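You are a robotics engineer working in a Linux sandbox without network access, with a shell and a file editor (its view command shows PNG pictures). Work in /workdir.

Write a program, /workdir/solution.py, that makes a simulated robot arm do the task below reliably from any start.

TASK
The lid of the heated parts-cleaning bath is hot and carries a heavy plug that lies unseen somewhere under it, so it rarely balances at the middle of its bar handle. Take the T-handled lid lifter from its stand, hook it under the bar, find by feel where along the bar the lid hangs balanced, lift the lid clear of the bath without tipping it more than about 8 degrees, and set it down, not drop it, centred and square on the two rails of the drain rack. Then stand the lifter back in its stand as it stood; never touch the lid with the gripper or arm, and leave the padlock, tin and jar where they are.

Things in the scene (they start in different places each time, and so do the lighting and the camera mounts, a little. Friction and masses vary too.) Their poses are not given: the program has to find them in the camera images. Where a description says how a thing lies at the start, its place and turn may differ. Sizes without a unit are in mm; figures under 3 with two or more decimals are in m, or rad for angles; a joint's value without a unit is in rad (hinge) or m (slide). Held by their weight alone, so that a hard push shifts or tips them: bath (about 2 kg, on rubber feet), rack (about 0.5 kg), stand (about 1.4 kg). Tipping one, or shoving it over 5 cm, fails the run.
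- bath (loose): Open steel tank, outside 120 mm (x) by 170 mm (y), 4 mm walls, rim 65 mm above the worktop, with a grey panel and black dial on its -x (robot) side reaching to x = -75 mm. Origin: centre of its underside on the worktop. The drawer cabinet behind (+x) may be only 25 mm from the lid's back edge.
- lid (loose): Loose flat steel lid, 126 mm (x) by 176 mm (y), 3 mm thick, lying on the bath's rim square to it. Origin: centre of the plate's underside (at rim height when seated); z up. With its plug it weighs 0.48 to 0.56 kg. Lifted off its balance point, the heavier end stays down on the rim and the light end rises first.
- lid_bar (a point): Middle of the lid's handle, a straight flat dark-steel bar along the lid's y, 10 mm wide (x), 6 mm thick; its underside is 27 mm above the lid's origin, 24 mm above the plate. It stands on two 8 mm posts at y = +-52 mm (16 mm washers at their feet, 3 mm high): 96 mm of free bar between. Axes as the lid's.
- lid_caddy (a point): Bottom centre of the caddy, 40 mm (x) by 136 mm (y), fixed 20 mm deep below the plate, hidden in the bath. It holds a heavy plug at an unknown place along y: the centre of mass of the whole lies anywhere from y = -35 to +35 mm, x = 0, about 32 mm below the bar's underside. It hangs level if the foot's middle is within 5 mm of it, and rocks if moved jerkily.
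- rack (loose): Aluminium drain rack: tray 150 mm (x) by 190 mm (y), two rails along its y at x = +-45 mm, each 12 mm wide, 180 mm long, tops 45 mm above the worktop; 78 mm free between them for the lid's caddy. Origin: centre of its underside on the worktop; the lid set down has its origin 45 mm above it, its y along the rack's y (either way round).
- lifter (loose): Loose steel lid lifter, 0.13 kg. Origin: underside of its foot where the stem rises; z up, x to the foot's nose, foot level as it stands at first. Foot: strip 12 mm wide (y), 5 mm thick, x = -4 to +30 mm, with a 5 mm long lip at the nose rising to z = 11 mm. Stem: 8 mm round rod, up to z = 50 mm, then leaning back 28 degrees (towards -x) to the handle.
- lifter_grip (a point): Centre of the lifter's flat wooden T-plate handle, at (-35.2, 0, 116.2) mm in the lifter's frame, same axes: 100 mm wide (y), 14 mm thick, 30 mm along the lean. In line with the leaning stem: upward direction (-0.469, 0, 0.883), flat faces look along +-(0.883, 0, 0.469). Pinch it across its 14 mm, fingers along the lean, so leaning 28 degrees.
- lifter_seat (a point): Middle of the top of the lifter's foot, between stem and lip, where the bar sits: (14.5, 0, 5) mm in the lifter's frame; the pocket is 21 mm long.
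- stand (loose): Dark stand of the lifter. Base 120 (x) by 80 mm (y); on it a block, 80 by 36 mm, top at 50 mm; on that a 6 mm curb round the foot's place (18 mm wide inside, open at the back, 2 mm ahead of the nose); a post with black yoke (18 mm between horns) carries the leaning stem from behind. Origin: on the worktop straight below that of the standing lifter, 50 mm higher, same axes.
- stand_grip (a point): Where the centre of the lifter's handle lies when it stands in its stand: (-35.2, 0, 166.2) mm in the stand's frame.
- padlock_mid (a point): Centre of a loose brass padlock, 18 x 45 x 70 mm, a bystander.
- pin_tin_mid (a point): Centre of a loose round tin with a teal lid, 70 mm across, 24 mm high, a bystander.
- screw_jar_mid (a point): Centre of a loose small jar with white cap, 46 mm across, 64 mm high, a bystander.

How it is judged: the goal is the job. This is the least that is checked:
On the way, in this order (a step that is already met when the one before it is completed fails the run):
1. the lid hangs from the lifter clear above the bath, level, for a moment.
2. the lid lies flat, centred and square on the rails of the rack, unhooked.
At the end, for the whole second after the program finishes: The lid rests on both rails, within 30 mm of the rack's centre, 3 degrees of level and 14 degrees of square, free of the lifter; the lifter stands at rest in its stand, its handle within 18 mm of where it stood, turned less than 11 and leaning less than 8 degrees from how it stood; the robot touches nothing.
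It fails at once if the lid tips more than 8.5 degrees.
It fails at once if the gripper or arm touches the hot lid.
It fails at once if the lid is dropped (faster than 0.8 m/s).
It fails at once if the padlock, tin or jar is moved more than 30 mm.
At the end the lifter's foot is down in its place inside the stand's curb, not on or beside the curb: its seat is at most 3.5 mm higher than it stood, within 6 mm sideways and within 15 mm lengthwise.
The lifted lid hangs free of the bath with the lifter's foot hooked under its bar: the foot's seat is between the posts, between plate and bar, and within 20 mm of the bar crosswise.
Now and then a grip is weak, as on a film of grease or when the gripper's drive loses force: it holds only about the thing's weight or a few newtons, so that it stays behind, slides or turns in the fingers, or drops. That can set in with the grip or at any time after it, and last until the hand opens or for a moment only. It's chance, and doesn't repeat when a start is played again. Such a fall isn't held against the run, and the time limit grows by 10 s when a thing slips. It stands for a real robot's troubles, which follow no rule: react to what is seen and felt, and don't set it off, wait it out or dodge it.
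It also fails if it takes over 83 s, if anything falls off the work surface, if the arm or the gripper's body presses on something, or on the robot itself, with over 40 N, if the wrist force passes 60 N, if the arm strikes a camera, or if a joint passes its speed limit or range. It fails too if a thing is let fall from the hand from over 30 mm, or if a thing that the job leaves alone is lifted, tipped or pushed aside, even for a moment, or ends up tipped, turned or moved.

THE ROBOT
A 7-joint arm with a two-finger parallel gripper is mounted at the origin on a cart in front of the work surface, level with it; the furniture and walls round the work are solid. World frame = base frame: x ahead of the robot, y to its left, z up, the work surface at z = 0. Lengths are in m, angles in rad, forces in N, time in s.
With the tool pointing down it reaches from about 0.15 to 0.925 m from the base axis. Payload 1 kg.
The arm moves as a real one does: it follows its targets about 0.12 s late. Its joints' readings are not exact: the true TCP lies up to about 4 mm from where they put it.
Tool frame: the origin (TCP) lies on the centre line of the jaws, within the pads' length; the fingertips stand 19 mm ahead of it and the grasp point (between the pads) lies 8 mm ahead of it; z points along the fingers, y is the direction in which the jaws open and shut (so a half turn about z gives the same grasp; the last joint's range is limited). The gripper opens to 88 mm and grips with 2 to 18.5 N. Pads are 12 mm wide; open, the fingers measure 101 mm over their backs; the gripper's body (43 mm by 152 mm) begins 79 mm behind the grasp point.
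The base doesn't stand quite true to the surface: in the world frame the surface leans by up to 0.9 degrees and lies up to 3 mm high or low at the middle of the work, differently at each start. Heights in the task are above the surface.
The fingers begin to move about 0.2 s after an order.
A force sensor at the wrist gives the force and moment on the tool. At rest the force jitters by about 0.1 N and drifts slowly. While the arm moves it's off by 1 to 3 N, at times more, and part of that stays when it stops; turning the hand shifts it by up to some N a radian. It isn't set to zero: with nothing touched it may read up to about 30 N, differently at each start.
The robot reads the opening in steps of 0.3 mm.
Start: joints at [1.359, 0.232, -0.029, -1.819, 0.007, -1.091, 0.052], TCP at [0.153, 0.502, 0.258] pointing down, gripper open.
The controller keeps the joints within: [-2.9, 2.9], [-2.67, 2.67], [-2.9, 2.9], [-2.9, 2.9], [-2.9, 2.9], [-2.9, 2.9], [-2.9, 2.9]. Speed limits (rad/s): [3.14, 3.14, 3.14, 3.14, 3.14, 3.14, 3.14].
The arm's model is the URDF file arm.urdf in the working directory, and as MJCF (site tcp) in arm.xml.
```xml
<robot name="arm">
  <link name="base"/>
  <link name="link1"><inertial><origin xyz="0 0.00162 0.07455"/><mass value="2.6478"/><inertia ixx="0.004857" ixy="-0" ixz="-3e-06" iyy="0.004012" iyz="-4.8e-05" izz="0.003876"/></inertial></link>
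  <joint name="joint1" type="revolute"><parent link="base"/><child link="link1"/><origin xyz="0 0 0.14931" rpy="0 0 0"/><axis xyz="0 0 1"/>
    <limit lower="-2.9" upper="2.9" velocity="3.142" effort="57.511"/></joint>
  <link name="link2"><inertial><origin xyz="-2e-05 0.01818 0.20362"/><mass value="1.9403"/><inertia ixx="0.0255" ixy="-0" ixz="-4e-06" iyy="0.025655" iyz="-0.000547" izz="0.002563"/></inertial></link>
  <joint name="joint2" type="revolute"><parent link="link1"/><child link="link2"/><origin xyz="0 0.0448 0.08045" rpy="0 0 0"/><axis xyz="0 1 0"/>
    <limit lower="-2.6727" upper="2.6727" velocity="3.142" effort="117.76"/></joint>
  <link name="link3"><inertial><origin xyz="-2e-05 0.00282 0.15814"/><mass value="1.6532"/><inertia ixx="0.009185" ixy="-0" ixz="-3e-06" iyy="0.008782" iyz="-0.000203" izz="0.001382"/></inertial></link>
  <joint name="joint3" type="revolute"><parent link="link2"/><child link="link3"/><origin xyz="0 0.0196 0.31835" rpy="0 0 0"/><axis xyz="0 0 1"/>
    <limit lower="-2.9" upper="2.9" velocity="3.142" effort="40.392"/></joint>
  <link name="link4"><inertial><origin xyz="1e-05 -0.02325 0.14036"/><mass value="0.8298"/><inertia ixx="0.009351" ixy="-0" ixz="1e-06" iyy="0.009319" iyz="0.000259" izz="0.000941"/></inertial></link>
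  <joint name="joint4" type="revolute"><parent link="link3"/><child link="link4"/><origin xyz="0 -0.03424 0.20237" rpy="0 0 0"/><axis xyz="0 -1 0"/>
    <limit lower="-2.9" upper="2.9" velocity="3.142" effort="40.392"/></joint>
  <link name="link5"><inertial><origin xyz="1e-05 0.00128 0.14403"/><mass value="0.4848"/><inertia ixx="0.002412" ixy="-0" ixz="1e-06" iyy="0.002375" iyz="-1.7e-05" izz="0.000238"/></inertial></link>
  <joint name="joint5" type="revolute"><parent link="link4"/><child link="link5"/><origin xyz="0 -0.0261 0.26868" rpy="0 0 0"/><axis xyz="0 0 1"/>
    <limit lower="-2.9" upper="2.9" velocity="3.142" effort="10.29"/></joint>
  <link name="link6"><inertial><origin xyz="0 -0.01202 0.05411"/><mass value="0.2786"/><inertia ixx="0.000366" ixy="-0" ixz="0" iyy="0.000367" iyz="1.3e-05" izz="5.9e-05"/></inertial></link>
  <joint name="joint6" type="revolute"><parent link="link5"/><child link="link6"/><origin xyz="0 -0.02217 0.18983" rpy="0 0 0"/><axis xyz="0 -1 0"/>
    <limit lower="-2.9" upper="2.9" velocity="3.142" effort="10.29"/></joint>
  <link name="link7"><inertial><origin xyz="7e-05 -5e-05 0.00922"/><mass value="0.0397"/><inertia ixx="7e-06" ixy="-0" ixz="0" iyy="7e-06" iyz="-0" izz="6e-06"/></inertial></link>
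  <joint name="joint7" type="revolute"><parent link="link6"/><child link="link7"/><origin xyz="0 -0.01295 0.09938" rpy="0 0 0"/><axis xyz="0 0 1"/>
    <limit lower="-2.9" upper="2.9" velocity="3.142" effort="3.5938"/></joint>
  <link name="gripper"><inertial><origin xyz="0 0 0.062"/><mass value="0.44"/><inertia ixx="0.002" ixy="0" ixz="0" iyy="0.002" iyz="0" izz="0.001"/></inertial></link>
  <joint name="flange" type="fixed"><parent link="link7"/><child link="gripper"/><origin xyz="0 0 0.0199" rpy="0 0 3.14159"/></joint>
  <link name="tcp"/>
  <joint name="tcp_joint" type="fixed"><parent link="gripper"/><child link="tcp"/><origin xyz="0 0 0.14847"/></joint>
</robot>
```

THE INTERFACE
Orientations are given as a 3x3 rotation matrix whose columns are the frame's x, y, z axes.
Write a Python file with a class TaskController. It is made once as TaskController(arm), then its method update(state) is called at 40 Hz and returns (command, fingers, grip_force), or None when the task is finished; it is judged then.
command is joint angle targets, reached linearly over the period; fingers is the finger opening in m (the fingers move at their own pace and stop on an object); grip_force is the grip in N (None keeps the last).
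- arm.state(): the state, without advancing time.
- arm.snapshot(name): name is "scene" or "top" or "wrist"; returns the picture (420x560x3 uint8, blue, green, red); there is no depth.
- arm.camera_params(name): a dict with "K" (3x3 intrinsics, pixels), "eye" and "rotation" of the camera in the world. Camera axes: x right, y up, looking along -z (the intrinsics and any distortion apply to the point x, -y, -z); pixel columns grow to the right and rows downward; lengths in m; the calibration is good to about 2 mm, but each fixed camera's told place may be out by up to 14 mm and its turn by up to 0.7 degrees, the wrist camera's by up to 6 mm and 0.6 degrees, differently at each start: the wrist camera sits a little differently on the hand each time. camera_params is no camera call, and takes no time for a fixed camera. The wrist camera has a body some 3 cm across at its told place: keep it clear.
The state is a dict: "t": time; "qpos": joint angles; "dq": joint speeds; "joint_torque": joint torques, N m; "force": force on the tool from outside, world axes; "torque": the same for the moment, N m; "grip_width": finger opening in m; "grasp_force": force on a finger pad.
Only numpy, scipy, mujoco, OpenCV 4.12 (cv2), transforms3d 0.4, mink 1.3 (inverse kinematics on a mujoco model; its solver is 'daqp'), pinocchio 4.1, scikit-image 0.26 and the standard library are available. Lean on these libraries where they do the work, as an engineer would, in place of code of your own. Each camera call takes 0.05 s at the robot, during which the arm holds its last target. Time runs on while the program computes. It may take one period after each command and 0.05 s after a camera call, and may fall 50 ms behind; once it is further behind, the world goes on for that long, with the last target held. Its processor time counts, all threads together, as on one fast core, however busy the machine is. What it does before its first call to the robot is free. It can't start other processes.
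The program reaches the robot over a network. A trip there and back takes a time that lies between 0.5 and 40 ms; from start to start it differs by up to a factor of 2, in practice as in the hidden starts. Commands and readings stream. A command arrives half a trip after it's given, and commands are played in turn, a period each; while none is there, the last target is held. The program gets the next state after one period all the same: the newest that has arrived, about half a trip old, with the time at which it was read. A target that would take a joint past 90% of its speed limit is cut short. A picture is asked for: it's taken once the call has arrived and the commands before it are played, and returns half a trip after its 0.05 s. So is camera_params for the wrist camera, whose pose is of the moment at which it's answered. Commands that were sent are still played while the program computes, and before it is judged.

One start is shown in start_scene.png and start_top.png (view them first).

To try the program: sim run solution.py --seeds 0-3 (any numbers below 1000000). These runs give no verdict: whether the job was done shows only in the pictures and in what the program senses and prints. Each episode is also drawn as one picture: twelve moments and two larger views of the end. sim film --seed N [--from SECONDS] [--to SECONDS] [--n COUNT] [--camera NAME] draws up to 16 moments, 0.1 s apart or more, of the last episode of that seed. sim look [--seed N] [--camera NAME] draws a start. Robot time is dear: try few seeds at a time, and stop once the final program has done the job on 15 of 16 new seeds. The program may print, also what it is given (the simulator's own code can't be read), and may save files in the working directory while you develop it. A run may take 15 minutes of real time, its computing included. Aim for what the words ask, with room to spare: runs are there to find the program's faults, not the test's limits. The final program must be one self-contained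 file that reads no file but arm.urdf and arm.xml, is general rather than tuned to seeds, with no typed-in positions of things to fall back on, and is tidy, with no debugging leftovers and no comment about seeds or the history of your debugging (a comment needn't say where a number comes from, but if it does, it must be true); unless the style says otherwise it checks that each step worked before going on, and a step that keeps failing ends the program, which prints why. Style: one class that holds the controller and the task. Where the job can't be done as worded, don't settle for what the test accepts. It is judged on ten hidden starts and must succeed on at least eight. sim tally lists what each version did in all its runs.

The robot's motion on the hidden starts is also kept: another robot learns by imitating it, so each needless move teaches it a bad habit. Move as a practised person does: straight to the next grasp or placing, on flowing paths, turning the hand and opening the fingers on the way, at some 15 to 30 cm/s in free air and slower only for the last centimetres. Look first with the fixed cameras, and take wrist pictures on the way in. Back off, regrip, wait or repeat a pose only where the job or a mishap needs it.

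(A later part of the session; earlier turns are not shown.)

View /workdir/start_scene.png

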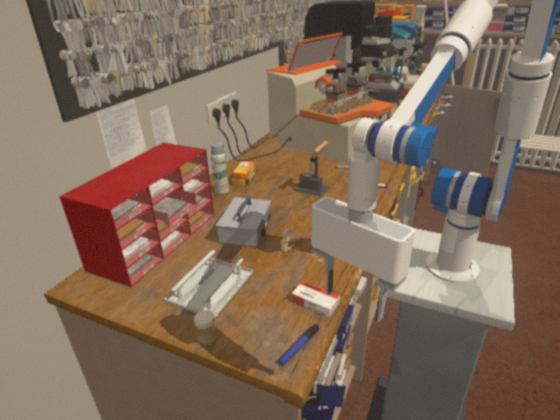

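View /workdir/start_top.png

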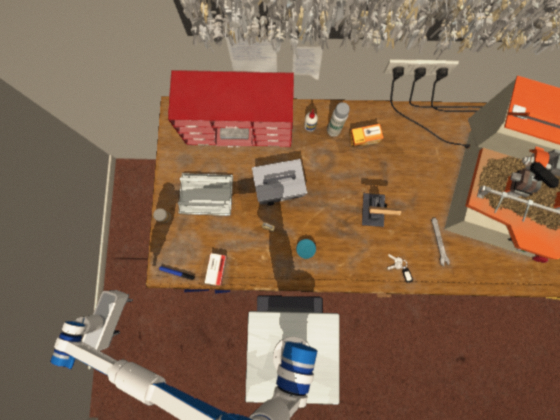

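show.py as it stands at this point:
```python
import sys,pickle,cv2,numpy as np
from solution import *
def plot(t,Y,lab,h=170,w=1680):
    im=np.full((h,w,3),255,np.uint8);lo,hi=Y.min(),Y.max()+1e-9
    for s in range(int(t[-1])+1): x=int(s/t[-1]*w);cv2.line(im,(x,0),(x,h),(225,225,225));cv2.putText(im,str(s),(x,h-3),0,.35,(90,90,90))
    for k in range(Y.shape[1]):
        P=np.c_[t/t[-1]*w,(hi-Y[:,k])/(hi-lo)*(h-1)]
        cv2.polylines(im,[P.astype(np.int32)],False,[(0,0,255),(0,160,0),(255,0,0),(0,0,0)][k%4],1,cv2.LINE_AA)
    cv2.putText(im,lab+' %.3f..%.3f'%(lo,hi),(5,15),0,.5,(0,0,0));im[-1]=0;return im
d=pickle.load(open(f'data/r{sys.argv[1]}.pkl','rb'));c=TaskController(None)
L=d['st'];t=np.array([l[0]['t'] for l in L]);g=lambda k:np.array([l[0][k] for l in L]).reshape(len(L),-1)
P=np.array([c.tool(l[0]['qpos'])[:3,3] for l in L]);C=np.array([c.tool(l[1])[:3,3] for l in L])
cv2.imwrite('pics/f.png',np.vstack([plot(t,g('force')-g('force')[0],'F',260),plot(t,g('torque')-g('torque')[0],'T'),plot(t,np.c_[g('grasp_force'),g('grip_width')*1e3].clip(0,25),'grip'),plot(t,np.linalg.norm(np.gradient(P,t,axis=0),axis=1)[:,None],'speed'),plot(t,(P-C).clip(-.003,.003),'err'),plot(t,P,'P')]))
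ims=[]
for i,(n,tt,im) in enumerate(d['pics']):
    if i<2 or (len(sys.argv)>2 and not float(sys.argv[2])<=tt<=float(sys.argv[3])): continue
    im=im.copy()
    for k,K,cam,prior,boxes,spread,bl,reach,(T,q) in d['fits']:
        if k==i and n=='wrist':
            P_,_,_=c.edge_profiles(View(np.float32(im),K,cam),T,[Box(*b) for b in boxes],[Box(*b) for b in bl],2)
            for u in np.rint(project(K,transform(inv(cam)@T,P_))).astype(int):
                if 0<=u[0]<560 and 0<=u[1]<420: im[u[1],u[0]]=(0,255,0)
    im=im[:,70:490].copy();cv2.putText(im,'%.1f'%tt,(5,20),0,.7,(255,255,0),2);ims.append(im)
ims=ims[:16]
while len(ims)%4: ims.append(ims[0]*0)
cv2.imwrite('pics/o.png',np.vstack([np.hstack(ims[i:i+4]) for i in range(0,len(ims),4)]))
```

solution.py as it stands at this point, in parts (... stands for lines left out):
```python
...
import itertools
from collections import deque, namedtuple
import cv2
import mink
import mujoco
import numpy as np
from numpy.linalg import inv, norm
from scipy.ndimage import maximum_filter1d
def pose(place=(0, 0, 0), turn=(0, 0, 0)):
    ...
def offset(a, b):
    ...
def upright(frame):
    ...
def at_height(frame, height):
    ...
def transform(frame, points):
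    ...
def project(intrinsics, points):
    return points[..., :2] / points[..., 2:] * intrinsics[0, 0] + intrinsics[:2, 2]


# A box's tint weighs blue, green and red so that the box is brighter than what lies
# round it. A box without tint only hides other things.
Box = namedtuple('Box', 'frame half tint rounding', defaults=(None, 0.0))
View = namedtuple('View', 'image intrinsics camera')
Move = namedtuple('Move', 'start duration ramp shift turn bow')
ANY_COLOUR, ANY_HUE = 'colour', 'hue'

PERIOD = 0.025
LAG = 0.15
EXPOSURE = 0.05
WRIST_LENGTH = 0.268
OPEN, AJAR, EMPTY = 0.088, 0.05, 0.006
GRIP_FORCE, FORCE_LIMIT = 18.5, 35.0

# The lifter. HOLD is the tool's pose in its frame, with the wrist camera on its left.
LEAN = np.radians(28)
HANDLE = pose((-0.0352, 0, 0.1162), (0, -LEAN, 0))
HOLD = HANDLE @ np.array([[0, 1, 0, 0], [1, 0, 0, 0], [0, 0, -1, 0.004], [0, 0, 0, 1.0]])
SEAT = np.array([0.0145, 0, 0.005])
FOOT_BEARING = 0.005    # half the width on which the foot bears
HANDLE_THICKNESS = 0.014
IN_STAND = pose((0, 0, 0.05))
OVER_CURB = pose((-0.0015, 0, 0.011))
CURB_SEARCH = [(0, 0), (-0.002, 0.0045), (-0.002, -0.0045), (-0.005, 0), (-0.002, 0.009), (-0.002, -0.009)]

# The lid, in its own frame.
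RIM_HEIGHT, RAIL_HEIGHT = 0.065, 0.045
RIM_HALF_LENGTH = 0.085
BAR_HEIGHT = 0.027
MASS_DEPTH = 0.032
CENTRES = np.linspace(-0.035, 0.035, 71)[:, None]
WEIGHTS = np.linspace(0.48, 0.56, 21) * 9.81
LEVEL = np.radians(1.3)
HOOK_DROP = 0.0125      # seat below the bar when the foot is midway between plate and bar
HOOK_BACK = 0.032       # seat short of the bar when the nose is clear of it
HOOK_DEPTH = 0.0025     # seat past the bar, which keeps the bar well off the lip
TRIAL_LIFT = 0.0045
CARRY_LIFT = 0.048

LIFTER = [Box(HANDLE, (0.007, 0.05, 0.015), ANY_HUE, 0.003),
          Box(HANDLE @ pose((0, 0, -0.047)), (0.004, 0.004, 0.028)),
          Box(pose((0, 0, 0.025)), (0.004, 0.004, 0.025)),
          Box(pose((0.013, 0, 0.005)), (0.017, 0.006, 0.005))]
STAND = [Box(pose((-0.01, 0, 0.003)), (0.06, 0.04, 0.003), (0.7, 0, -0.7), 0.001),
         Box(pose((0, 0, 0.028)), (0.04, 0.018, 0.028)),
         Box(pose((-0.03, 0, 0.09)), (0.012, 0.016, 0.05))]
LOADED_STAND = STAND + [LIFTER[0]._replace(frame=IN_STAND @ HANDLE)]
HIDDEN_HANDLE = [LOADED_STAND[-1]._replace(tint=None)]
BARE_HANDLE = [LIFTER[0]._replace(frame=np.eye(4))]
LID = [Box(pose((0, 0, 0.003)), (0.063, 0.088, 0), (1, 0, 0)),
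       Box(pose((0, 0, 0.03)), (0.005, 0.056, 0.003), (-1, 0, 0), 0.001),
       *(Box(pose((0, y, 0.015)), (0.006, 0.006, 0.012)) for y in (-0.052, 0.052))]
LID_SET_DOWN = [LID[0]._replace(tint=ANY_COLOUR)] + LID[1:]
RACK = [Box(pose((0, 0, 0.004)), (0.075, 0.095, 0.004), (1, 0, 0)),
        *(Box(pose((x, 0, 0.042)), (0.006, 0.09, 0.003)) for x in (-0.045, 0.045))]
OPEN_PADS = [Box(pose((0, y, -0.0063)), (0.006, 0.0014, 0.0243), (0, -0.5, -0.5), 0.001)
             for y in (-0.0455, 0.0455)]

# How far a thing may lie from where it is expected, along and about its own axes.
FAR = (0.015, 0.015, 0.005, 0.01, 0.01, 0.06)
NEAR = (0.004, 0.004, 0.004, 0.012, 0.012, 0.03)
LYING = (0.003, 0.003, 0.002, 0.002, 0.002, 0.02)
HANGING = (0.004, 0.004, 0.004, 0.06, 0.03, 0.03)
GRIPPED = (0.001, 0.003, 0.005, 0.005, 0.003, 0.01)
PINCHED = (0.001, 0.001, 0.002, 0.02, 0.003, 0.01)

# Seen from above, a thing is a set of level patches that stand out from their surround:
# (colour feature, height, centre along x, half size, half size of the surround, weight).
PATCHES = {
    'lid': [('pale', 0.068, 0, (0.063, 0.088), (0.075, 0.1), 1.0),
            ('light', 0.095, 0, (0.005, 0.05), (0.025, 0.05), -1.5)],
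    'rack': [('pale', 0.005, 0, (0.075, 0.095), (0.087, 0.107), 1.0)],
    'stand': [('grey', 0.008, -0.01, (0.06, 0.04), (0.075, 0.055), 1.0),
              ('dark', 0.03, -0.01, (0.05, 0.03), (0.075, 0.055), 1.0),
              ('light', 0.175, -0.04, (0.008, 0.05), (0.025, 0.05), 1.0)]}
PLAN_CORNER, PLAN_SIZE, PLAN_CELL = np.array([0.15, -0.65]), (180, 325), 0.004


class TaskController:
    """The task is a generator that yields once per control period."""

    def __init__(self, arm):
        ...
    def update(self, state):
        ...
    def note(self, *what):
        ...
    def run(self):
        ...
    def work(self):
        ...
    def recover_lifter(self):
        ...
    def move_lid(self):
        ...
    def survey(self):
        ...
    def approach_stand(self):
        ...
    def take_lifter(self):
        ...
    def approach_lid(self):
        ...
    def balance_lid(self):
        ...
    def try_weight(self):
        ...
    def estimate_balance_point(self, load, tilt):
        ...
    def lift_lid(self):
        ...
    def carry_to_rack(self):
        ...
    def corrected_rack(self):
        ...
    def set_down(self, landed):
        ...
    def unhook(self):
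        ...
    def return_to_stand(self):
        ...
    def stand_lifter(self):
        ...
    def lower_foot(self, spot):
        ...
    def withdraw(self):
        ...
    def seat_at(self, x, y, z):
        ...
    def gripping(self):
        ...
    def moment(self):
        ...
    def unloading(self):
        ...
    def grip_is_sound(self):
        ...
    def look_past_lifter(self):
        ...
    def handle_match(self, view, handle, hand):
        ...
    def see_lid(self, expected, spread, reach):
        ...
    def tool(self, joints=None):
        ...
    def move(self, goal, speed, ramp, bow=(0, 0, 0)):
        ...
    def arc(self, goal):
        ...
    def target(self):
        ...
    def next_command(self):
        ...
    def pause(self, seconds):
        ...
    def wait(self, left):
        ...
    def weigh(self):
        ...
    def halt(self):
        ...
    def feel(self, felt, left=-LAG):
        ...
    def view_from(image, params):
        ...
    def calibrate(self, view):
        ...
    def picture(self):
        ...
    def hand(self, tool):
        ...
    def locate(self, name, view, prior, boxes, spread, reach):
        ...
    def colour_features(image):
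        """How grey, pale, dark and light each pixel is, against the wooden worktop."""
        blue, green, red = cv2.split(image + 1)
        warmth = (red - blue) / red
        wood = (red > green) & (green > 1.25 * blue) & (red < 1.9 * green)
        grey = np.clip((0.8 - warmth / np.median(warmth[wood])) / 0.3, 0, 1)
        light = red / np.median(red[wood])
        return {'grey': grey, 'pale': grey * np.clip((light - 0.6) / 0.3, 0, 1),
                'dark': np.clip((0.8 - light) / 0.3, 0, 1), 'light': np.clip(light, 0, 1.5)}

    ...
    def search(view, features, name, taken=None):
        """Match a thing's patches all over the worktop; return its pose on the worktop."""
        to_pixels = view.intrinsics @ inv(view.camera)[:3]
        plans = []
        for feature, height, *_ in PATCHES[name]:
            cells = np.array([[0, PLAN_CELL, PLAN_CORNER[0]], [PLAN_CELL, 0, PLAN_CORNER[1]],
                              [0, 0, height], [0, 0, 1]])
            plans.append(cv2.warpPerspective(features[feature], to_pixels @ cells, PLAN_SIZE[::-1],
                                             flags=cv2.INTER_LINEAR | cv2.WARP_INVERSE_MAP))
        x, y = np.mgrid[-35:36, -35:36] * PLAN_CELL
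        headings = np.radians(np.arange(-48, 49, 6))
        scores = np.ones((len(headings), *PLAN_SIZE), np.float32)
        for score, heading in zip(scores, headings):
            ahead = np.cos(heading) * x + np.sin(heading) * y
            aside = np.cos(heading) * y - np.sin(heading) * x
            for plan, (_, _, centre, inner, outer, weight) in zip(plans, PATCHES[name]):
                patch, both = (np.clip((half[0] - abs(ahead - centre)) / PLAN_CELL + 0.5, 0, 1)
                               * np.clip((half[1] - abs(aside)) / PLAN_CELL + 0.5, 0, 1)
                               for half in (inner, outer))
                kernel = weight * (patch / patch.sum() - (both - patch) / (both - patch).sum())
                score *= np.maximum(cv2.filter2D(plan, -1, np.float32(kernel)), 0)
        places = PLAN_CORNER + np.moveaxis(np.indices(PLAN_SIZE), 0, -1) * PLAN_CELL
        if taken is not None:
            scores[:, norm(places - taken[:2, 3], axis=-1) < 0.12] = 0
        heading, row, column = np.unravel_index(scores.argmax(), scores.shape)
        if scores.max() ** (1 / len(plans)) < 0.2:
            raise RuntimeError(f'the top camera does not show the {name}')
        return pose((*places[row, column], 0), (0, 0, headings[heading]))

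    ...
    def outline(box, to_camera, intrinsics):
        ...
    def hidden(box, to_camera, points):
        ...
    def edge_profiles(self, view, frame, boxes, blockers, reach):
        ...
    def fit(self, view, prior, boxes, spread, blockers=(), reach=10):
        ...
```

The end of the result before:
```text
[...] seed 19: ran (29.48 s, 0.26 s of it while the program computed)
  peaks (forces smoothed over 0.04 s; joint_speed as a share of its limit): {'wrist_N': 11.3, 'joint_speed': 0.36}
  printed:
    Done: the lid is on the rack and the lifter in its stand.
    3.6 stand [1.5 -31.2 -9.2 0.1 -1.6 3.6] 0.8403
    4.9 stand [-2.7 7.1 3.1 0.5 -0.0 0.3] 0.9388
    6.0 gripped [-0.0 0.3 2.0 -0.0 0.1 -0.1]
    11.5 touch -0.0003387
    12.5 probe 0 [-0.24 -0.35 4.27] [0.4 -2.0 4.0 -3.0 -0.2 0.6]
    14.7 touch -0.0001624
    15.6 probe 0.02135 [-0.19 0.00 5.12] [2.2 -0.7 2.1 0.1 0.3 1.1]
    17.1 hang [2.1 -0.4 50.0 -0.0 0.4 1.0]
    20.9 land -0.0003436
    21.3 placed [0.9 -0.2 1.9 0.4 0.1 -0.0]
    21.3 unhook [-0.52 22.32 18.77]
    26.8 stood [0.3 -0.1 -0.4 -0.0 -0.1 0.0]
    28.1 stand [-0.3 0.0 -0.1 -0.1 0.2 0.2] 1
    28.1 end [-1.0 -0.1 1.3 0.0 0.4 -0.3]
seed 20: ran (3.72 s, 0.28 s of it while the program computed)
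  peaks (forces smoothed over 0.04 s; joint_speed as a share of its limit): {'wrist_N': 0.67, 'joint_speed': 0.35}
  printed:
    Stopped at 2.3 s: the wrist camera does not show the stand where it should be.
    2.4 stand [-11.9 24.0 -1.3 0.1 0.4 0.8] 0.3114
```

```bash
cd /workdir; cat > t11.py <<'E'
from solution import *
import pickle
r=[]
for s in (17,20):
    d=pickle.load(open(f'data/r{s}.pkl','rb'));print(d['notes'])
    r.append(np.hstack([d['pics'][0][2],d['pics'][2][2]]))
d=pickle.load(open(f'data/r15.pkl','rb'));c=TaskController(None);K=d['params'][1][1]['K'];ims=[]
for k in (4,6,7,9):
    im=d['pics'][k][2];h=np.float32(cv2.GaussianBlur(im,(0,0),.7));h=900*h/(h.sum(2,keepdims=True)+30)
    ims+=[cv2.resize(x[150:220,230:280],None,fx=2.8,fy=5,interpolation=cv2.INTER_CUBIC) for x in(im,np.uint8(np.clip((h-290)*1.2+128,0,255)))]
r.append(np.hstack(ims))
cv2.imwrite('pics/o.png',np.vstack(r))
print([n for n in d['notes'] if 'hold' in n])
E
python t11.py
```

View /workdir/pics/o.png

```text
['0.0 calib [-1.7 -3.7 -4.5 0.0 0.3 0.1] 0.9516', '0.0 survey [599.4 278.3 65.0 0.0 -0.0 0.4] [557.9 45.6 -0.0 0.0 0.0 3.1] [190.0 110.0 0.0 0.0 0.0 0.0]', '2.4 stand [-11.1 13.5 -0.9 0.1 -0.0 0.6] 0.4121']
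['0.0 calib [-0.1 -1.1 -2.3 -0.1 0.1 -0.3] 0.9597', '0.0 survey [538.0 -163.8 65.0 -0.0 -0.0 10.4] [569.9 315.2 0.0 0.0 -0.0 13.7] [186.0 90.0 0.0 0.0 0.0 0.0]', '2.4 stand [-11.9 24.0 -1.3 0.1 0.4 0.8] 0.3114']
['6.7 hold [-0.0 0.1 -0.1 -0.5 0.0 0.1] -0.003 2.896', '9.4 hold [0.2 0.0 1.2 -0.9 0.1 0.1] -0.003 2.808', '10.4 hold [0.1 -0.1 -2.5 -0.5 0.1 0.1] 0 2.83', '13.6 hold [0.0 -0.0 -3.3 -0.3 0.1 -0.1] 0 2.882', '16.6 hold [-0.0 -0.1 -3.5 -0.3 0.1 -0.0] 0 2.815', '18.1 hold [-0.0 -0.1 -3.5 -0.2 0.1 -0.1] 0.004 2.551', '22.3 hold [0.0 0.0 -2.8 -0.3 0.1 -0.0] 0 3.096', '24.9 hold [0.3 0.3 -1.4 -0.6 0.1 0.1] 0 2.902']
```

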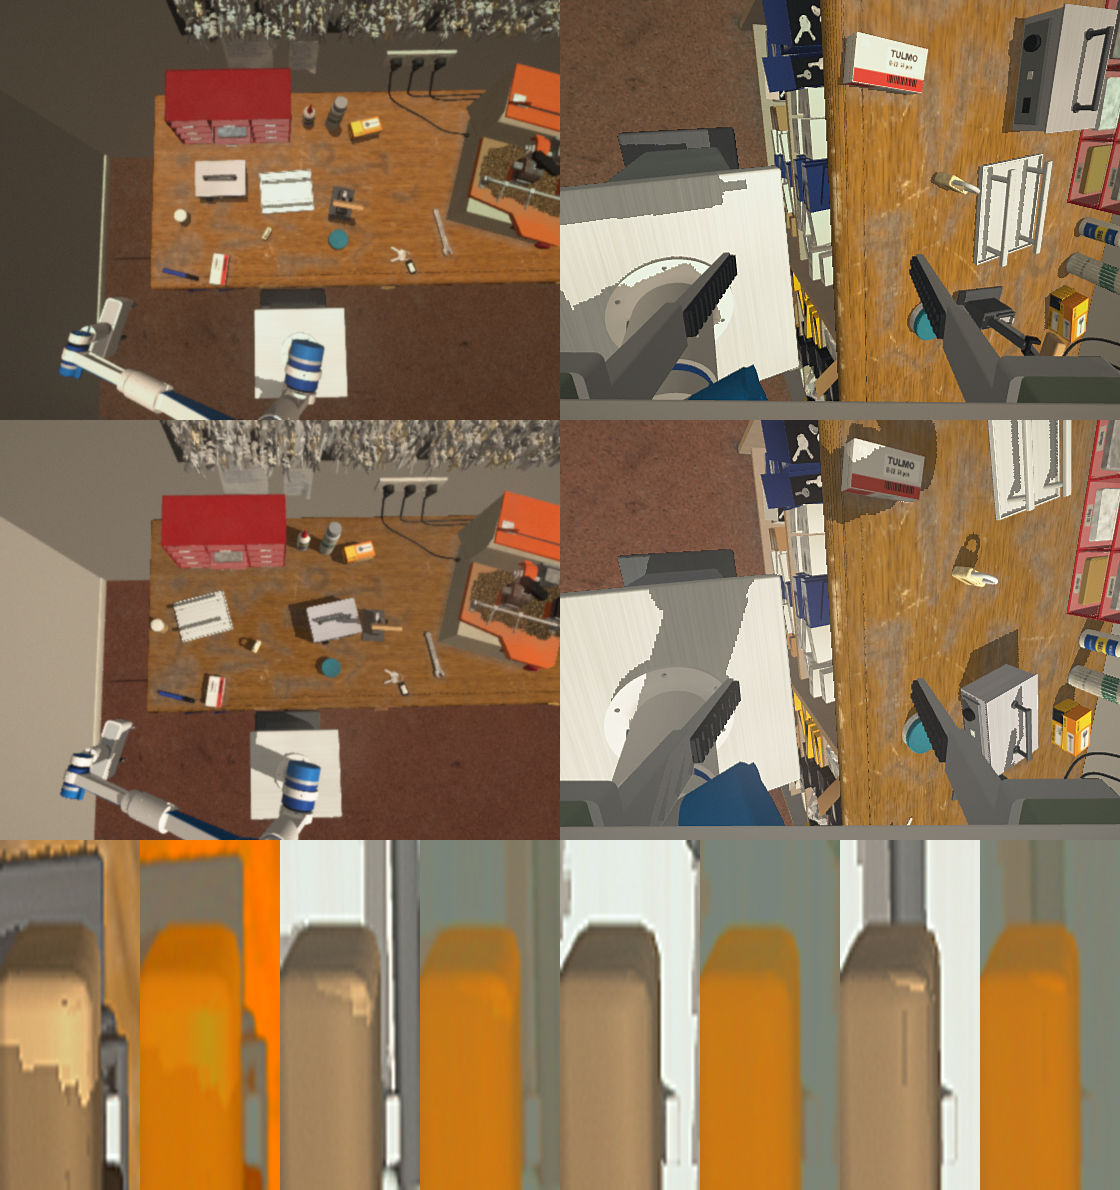

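```bash
cd /workdir; cat > e2.py <<'E'
exec(open('ed.py').read())
rep("('light', 0.175, -0.04, (0.008, 0.05), (0.025, 0.05), 1.0)]}","('wood', 0.008, -0.01, (0.065, 0.045), (0.1, 0.08), -1.0),\n              ('light', 0.175, -0.04, (0.008, 0.05), (0.025, 0.05), 1.0)]}")
rep("np.array([0.15, -0.65]), (180, 325)","np.array([0.25, -0.65]), (155, 325)")
rep("""        return {'grey': grey, 'pale'""","""        return {'wood': np.float32(wood) * (1 - grey),
                'grey': grey, 'pale'""")
rep("        heading, row, column = np.unravel","        TaskController.S=scores\n        heading, row, column = np.unravel")
save()
E
python e2.py; cat > t12.py <<'E'
from solution import *
import pickle,glob
c=TaskController(None);R={}
L=[(f,(lambda d:(d['top'],d['top_p']))(pickle.load(open(f,'rb')))) for f in sorted(glob.glob('data/c*.pkl'))]+[(f'r{s}',(lambda d:(d['pics'][0][2],d['params'][0][1]))(pickle.load(open(f'data/r{s}.pkl','rb')))) for s in range(16,100) if glob.glob(f'data/r{s}.pkl')]
for f,(im,p) in L:
    v=c.view_from(im,p);F=c.colour_features(v.image);o=[];lid=None
    for n in PATCHES:
        T=c.search(v,F,n,lid if n=='rack' else None);lid=T if n=='lid' else lid
        m=TaskController.S.max(0)**(1/len(PATCHES[n]));j=np.unravel_index(m.argmax(),m.shape);b=m.max();cv2.circle(m,(int(j[1]),int(j[0])),18,0,-1);j2=np.unravel_index(m.argmax(),m.shape)
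        o.append('%s %.2f/%.2f (%.2f %.2f %3.0f) 2nd(%.2f %.2f)'%(n,b,m.max(),*T[:2,3],np.degrees(offset(np.eye(4),T)[5]),*(PLAN_CORNER+np.array(j2)*PLAN_CELL)))
    print(f[-8:],' | '.join(o))
E
python t12.py
cat > t13.py <<'E'
from solution import *
import pickle,sys
d=pickle.load(open(f'data/r{sys.argv[1]}.pkl','rb'));c=TaskController(None);ims=[]
for k,K,cam,prior,boxes,spread,bl,reach,(T,q) in d['fits']:
    if k in map(int,sys.argv[2:]):
        im=d['pics'][k][2];z=3;big=cv2.resize(im,None,fx=z,fy=z,interpolation=cv2.INTER_CUBIC)
        for b in boxes:
            b=Box(*b)
            if b.tint is None: continue
            P,N=c.outline(b,inv(cam)@T,K);s=transform(inv(cam)@T,P);u=project(K,s)+N*(b.rounding*K[0,0]/s[:,2]*np.hypot(1,(s[:,:2]*N).sum(1)/s[:,2]))[:,None]
            for a in u: cv2.circle(big,tuple(int(x) for x in (a+.5)*z),1,(255,0,0),-1)
        ims.append(big[120*z:420*z,140*z:320*z])
cv2.imwrite('pics/o.png',np.hstack(ims[:4]))
E
python t13.py 15 2 3 4
```

View /workdir/pics/o.png

```text
a/c0.pkl lid 0.72/0.32 (0.49 0.09  12) 2nd(0.45 -0.59) | rack 0.77/0.52 (0.57 0.31   0) 2nd(0.77 0.65) | stand 0.45/0.34 (0.57 -0.36 -24) 2nd(0.38 -0.10)
a/c1.pkl lid 0.61/0.33 (0.58 0.26 -18) 2nd(0.46 -0.61) | rack 0.69/0.58 (0.59 -0.10   6) 2nd(0.50 -0.65) | stand 0.54/0.32 (0.58 -0.31  -6) 2nd(0.43 -0.09)
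/c10.pkl lid 0.63/0.30 (0.59 0.15 -18) 2nd(0.45 -0.60) | rack 0.71/0.48 (0.63 -0.15   6) 2nd(0.79 0.63) | stand 0.47/0.30 (0.53 -0.32 -24) 2nd(0.39 -0.12)
/c11.pkl lid 0.66/0.35 (0.44 0.18 -24) 2nd(0.44 -0.61) | rack 0.79/0.51 (0.51 -0.13 -12) 2nd(0.49 -0.65) | stand 0.49/0.32 (0.45 -0.41 -12) 2nd(0.35 -0.13)
/c12.pkl lid 0.47/0.34 (0.61 -0.07 -18) 2nd(0.53 -0.04) | rack 0.69/0.35 (0.50 0.35 -12) 2nd(0.50 -0.64) | stand 0.48/0.35 (0.62 -0.25 -12) 2nd(0.73 -0.65)
/c13.pkl lid 0.52/0.33 (0.53 0.04  -6) 2nd(0.47 -0.61) | rack 0.56/0.51 (0.60 0.36 -12) 2nd(0.51 -0.65) | stand 0.38/0.26 (0.49 -0.24 -12) 2nd(0.43 -0.12)
/c14.pkl lid 0.62/0.29 (0.61 0.08   6) 2nd(0.46 -0.61) | rack 0.69/0.55 (0.52 0.33   6) 2nd(0.77 0.65) | stand 0.51/0.35 (0.49 -0.37 -18) 2nd(0.37 -0.15)
/c15.pkl lid 0.60/0.30 (0.60 0.26   6) 2nd(0.51 -0.63) | rack 0.65/0.33 (0.50 -0.03  -6) 2nd(0.51 0.05) | stand 0.51/0.32 (0.50 -0.23 -18) 2nd(0.50 -0.59)
a/c2.pkl lid 0.63/0.33 (0.62 0.33  -6) 2nd(0.47 -0.61) | rack 0.77/0.49 (0.55 -0.12 -12) 2nd(0.51 -0.65) | stand 0.53/0.36 (0.53 -0.36   0) 2nd(0.38 -0.08)
a/c3.pkl lid 0.69/0.31 (0.63 -0.08 -24) 2nd(0.56 -0.05) | rack 0.67/0.43 (0.54 0.20 -12) 2nd(0.51 -0.65) | stand 0.51/0.34 (0.60 -0.35 -18) 2nd(0.39 -0.13)
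a/c4.pkl lid 0.65/0.30 (0.48 0.00  -6) 2nd(0.50 -0.63) | rack 0.70/0.33 (0.52 0.35 -12) 2nd(0.50 0.28) | stand 0.55/0.35 (0.65 -0.21 -18) 2nd(0.72 -0.65)
a/c5.pkl lid 0.72/0.29 (0.52 0.36 -12) 2nd(0.50 0.29) | rack 0.73/0.33 (0.56 0.06 -12) 2nd(0.55 -0.01) | stand 0.53/0.36 (0.67 -0.13   0) 2nd(0.49 -0.59)
a/c6.pkl lid 0.66/0.30 (0.55 0.33 -12) 2nd(0.48 0.35) | rack 0.55/0.30 (0.62 -0.15  -6) 2nd(0.25 0.28) | stand 0.51/0.33 (0.52 -0.33 -24) 2nd(0.51 -0.60)
a/c7.pkl lid 0.64/0.31 (0.59 0.09 -18) 2nd(0.46 -0.62) | rack 0.68/0.32 (0.51 0.31  12) 2nd(0.49 0.39) | stand 0.46/0.32 (0.47 -0.39   0) 2nd(0.74 -0.65)
a/c8.pkl lid 0.66/0.32 (0.59 0.22  -6) 2nd(0.65 -0.03) | rack 0.65/0.29 (0.63 -0.03  -6) 2nd(0.25 0.28) | stand 0.55/0.32 (0.46 -0.29 -18) 2nd(0.35 -0.12)
a/c9.pkl lid 0.69/0.34 (0.55 -0.03  12) 2nd(0.52 -0.63) | rack 0.75/0.32 (0.56 0.31  12) 2nd(0.57 0.24) | stand 0.51/0.34 (0.52 -0.37 -18) 2nd(0.39 -0.11)
r16 lid 0.70/0.40 (0.54 -0.04 -18) 2nd(0.54 0.26) | rack 0.66/0.31 (0.52 0.27  12) 2nd(0.51 0.35) | stand 0.51/0.34 (0.53 -0.35 -12) 2nd(0.38 -0.13)
r17 lid 0.59/0.31 (0.59 0.28   0) 2nd(0.52 0.27) | rack 0.79/0.32 (0.56 0.05   6) 2nd(0.77 0.63) | stand 0.33/0.30 (0.51 -0.15 -12) 2nd(0.44 -0.14)
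r18 lid 0.62/0.31 (0.57 -0.10   0) 2nd(0.46 -0.59) | rack 0.73/0.47 (0.63 0.27   0) 2nd(0.78 0.63) | stand 0.42/0.35 (0.56 -0.25  -6) 2nd(0.39 -0.14)
r19 lid 0.63/0.33 (0.64 -0.07  -6) 2nd(0.57 -0.06) | rack 0.69/0.63 (0.60 0.23   0) 2nd(0.79 0.65) | stand 0.43/0.30 (0.51 -0.21 -18) 2nd(0.43 -0.08)
r20 lid 0.55/0.32 (0.54 -0.16   6) 2nd(0.53 0.30) | rack 0.68/0.48 (0.57 0.32  12) 2nd(0.78 0.61) | stand 0.30/0.30 (0.36 -0.15 -18) 2nd(0.53 -0.32)
```

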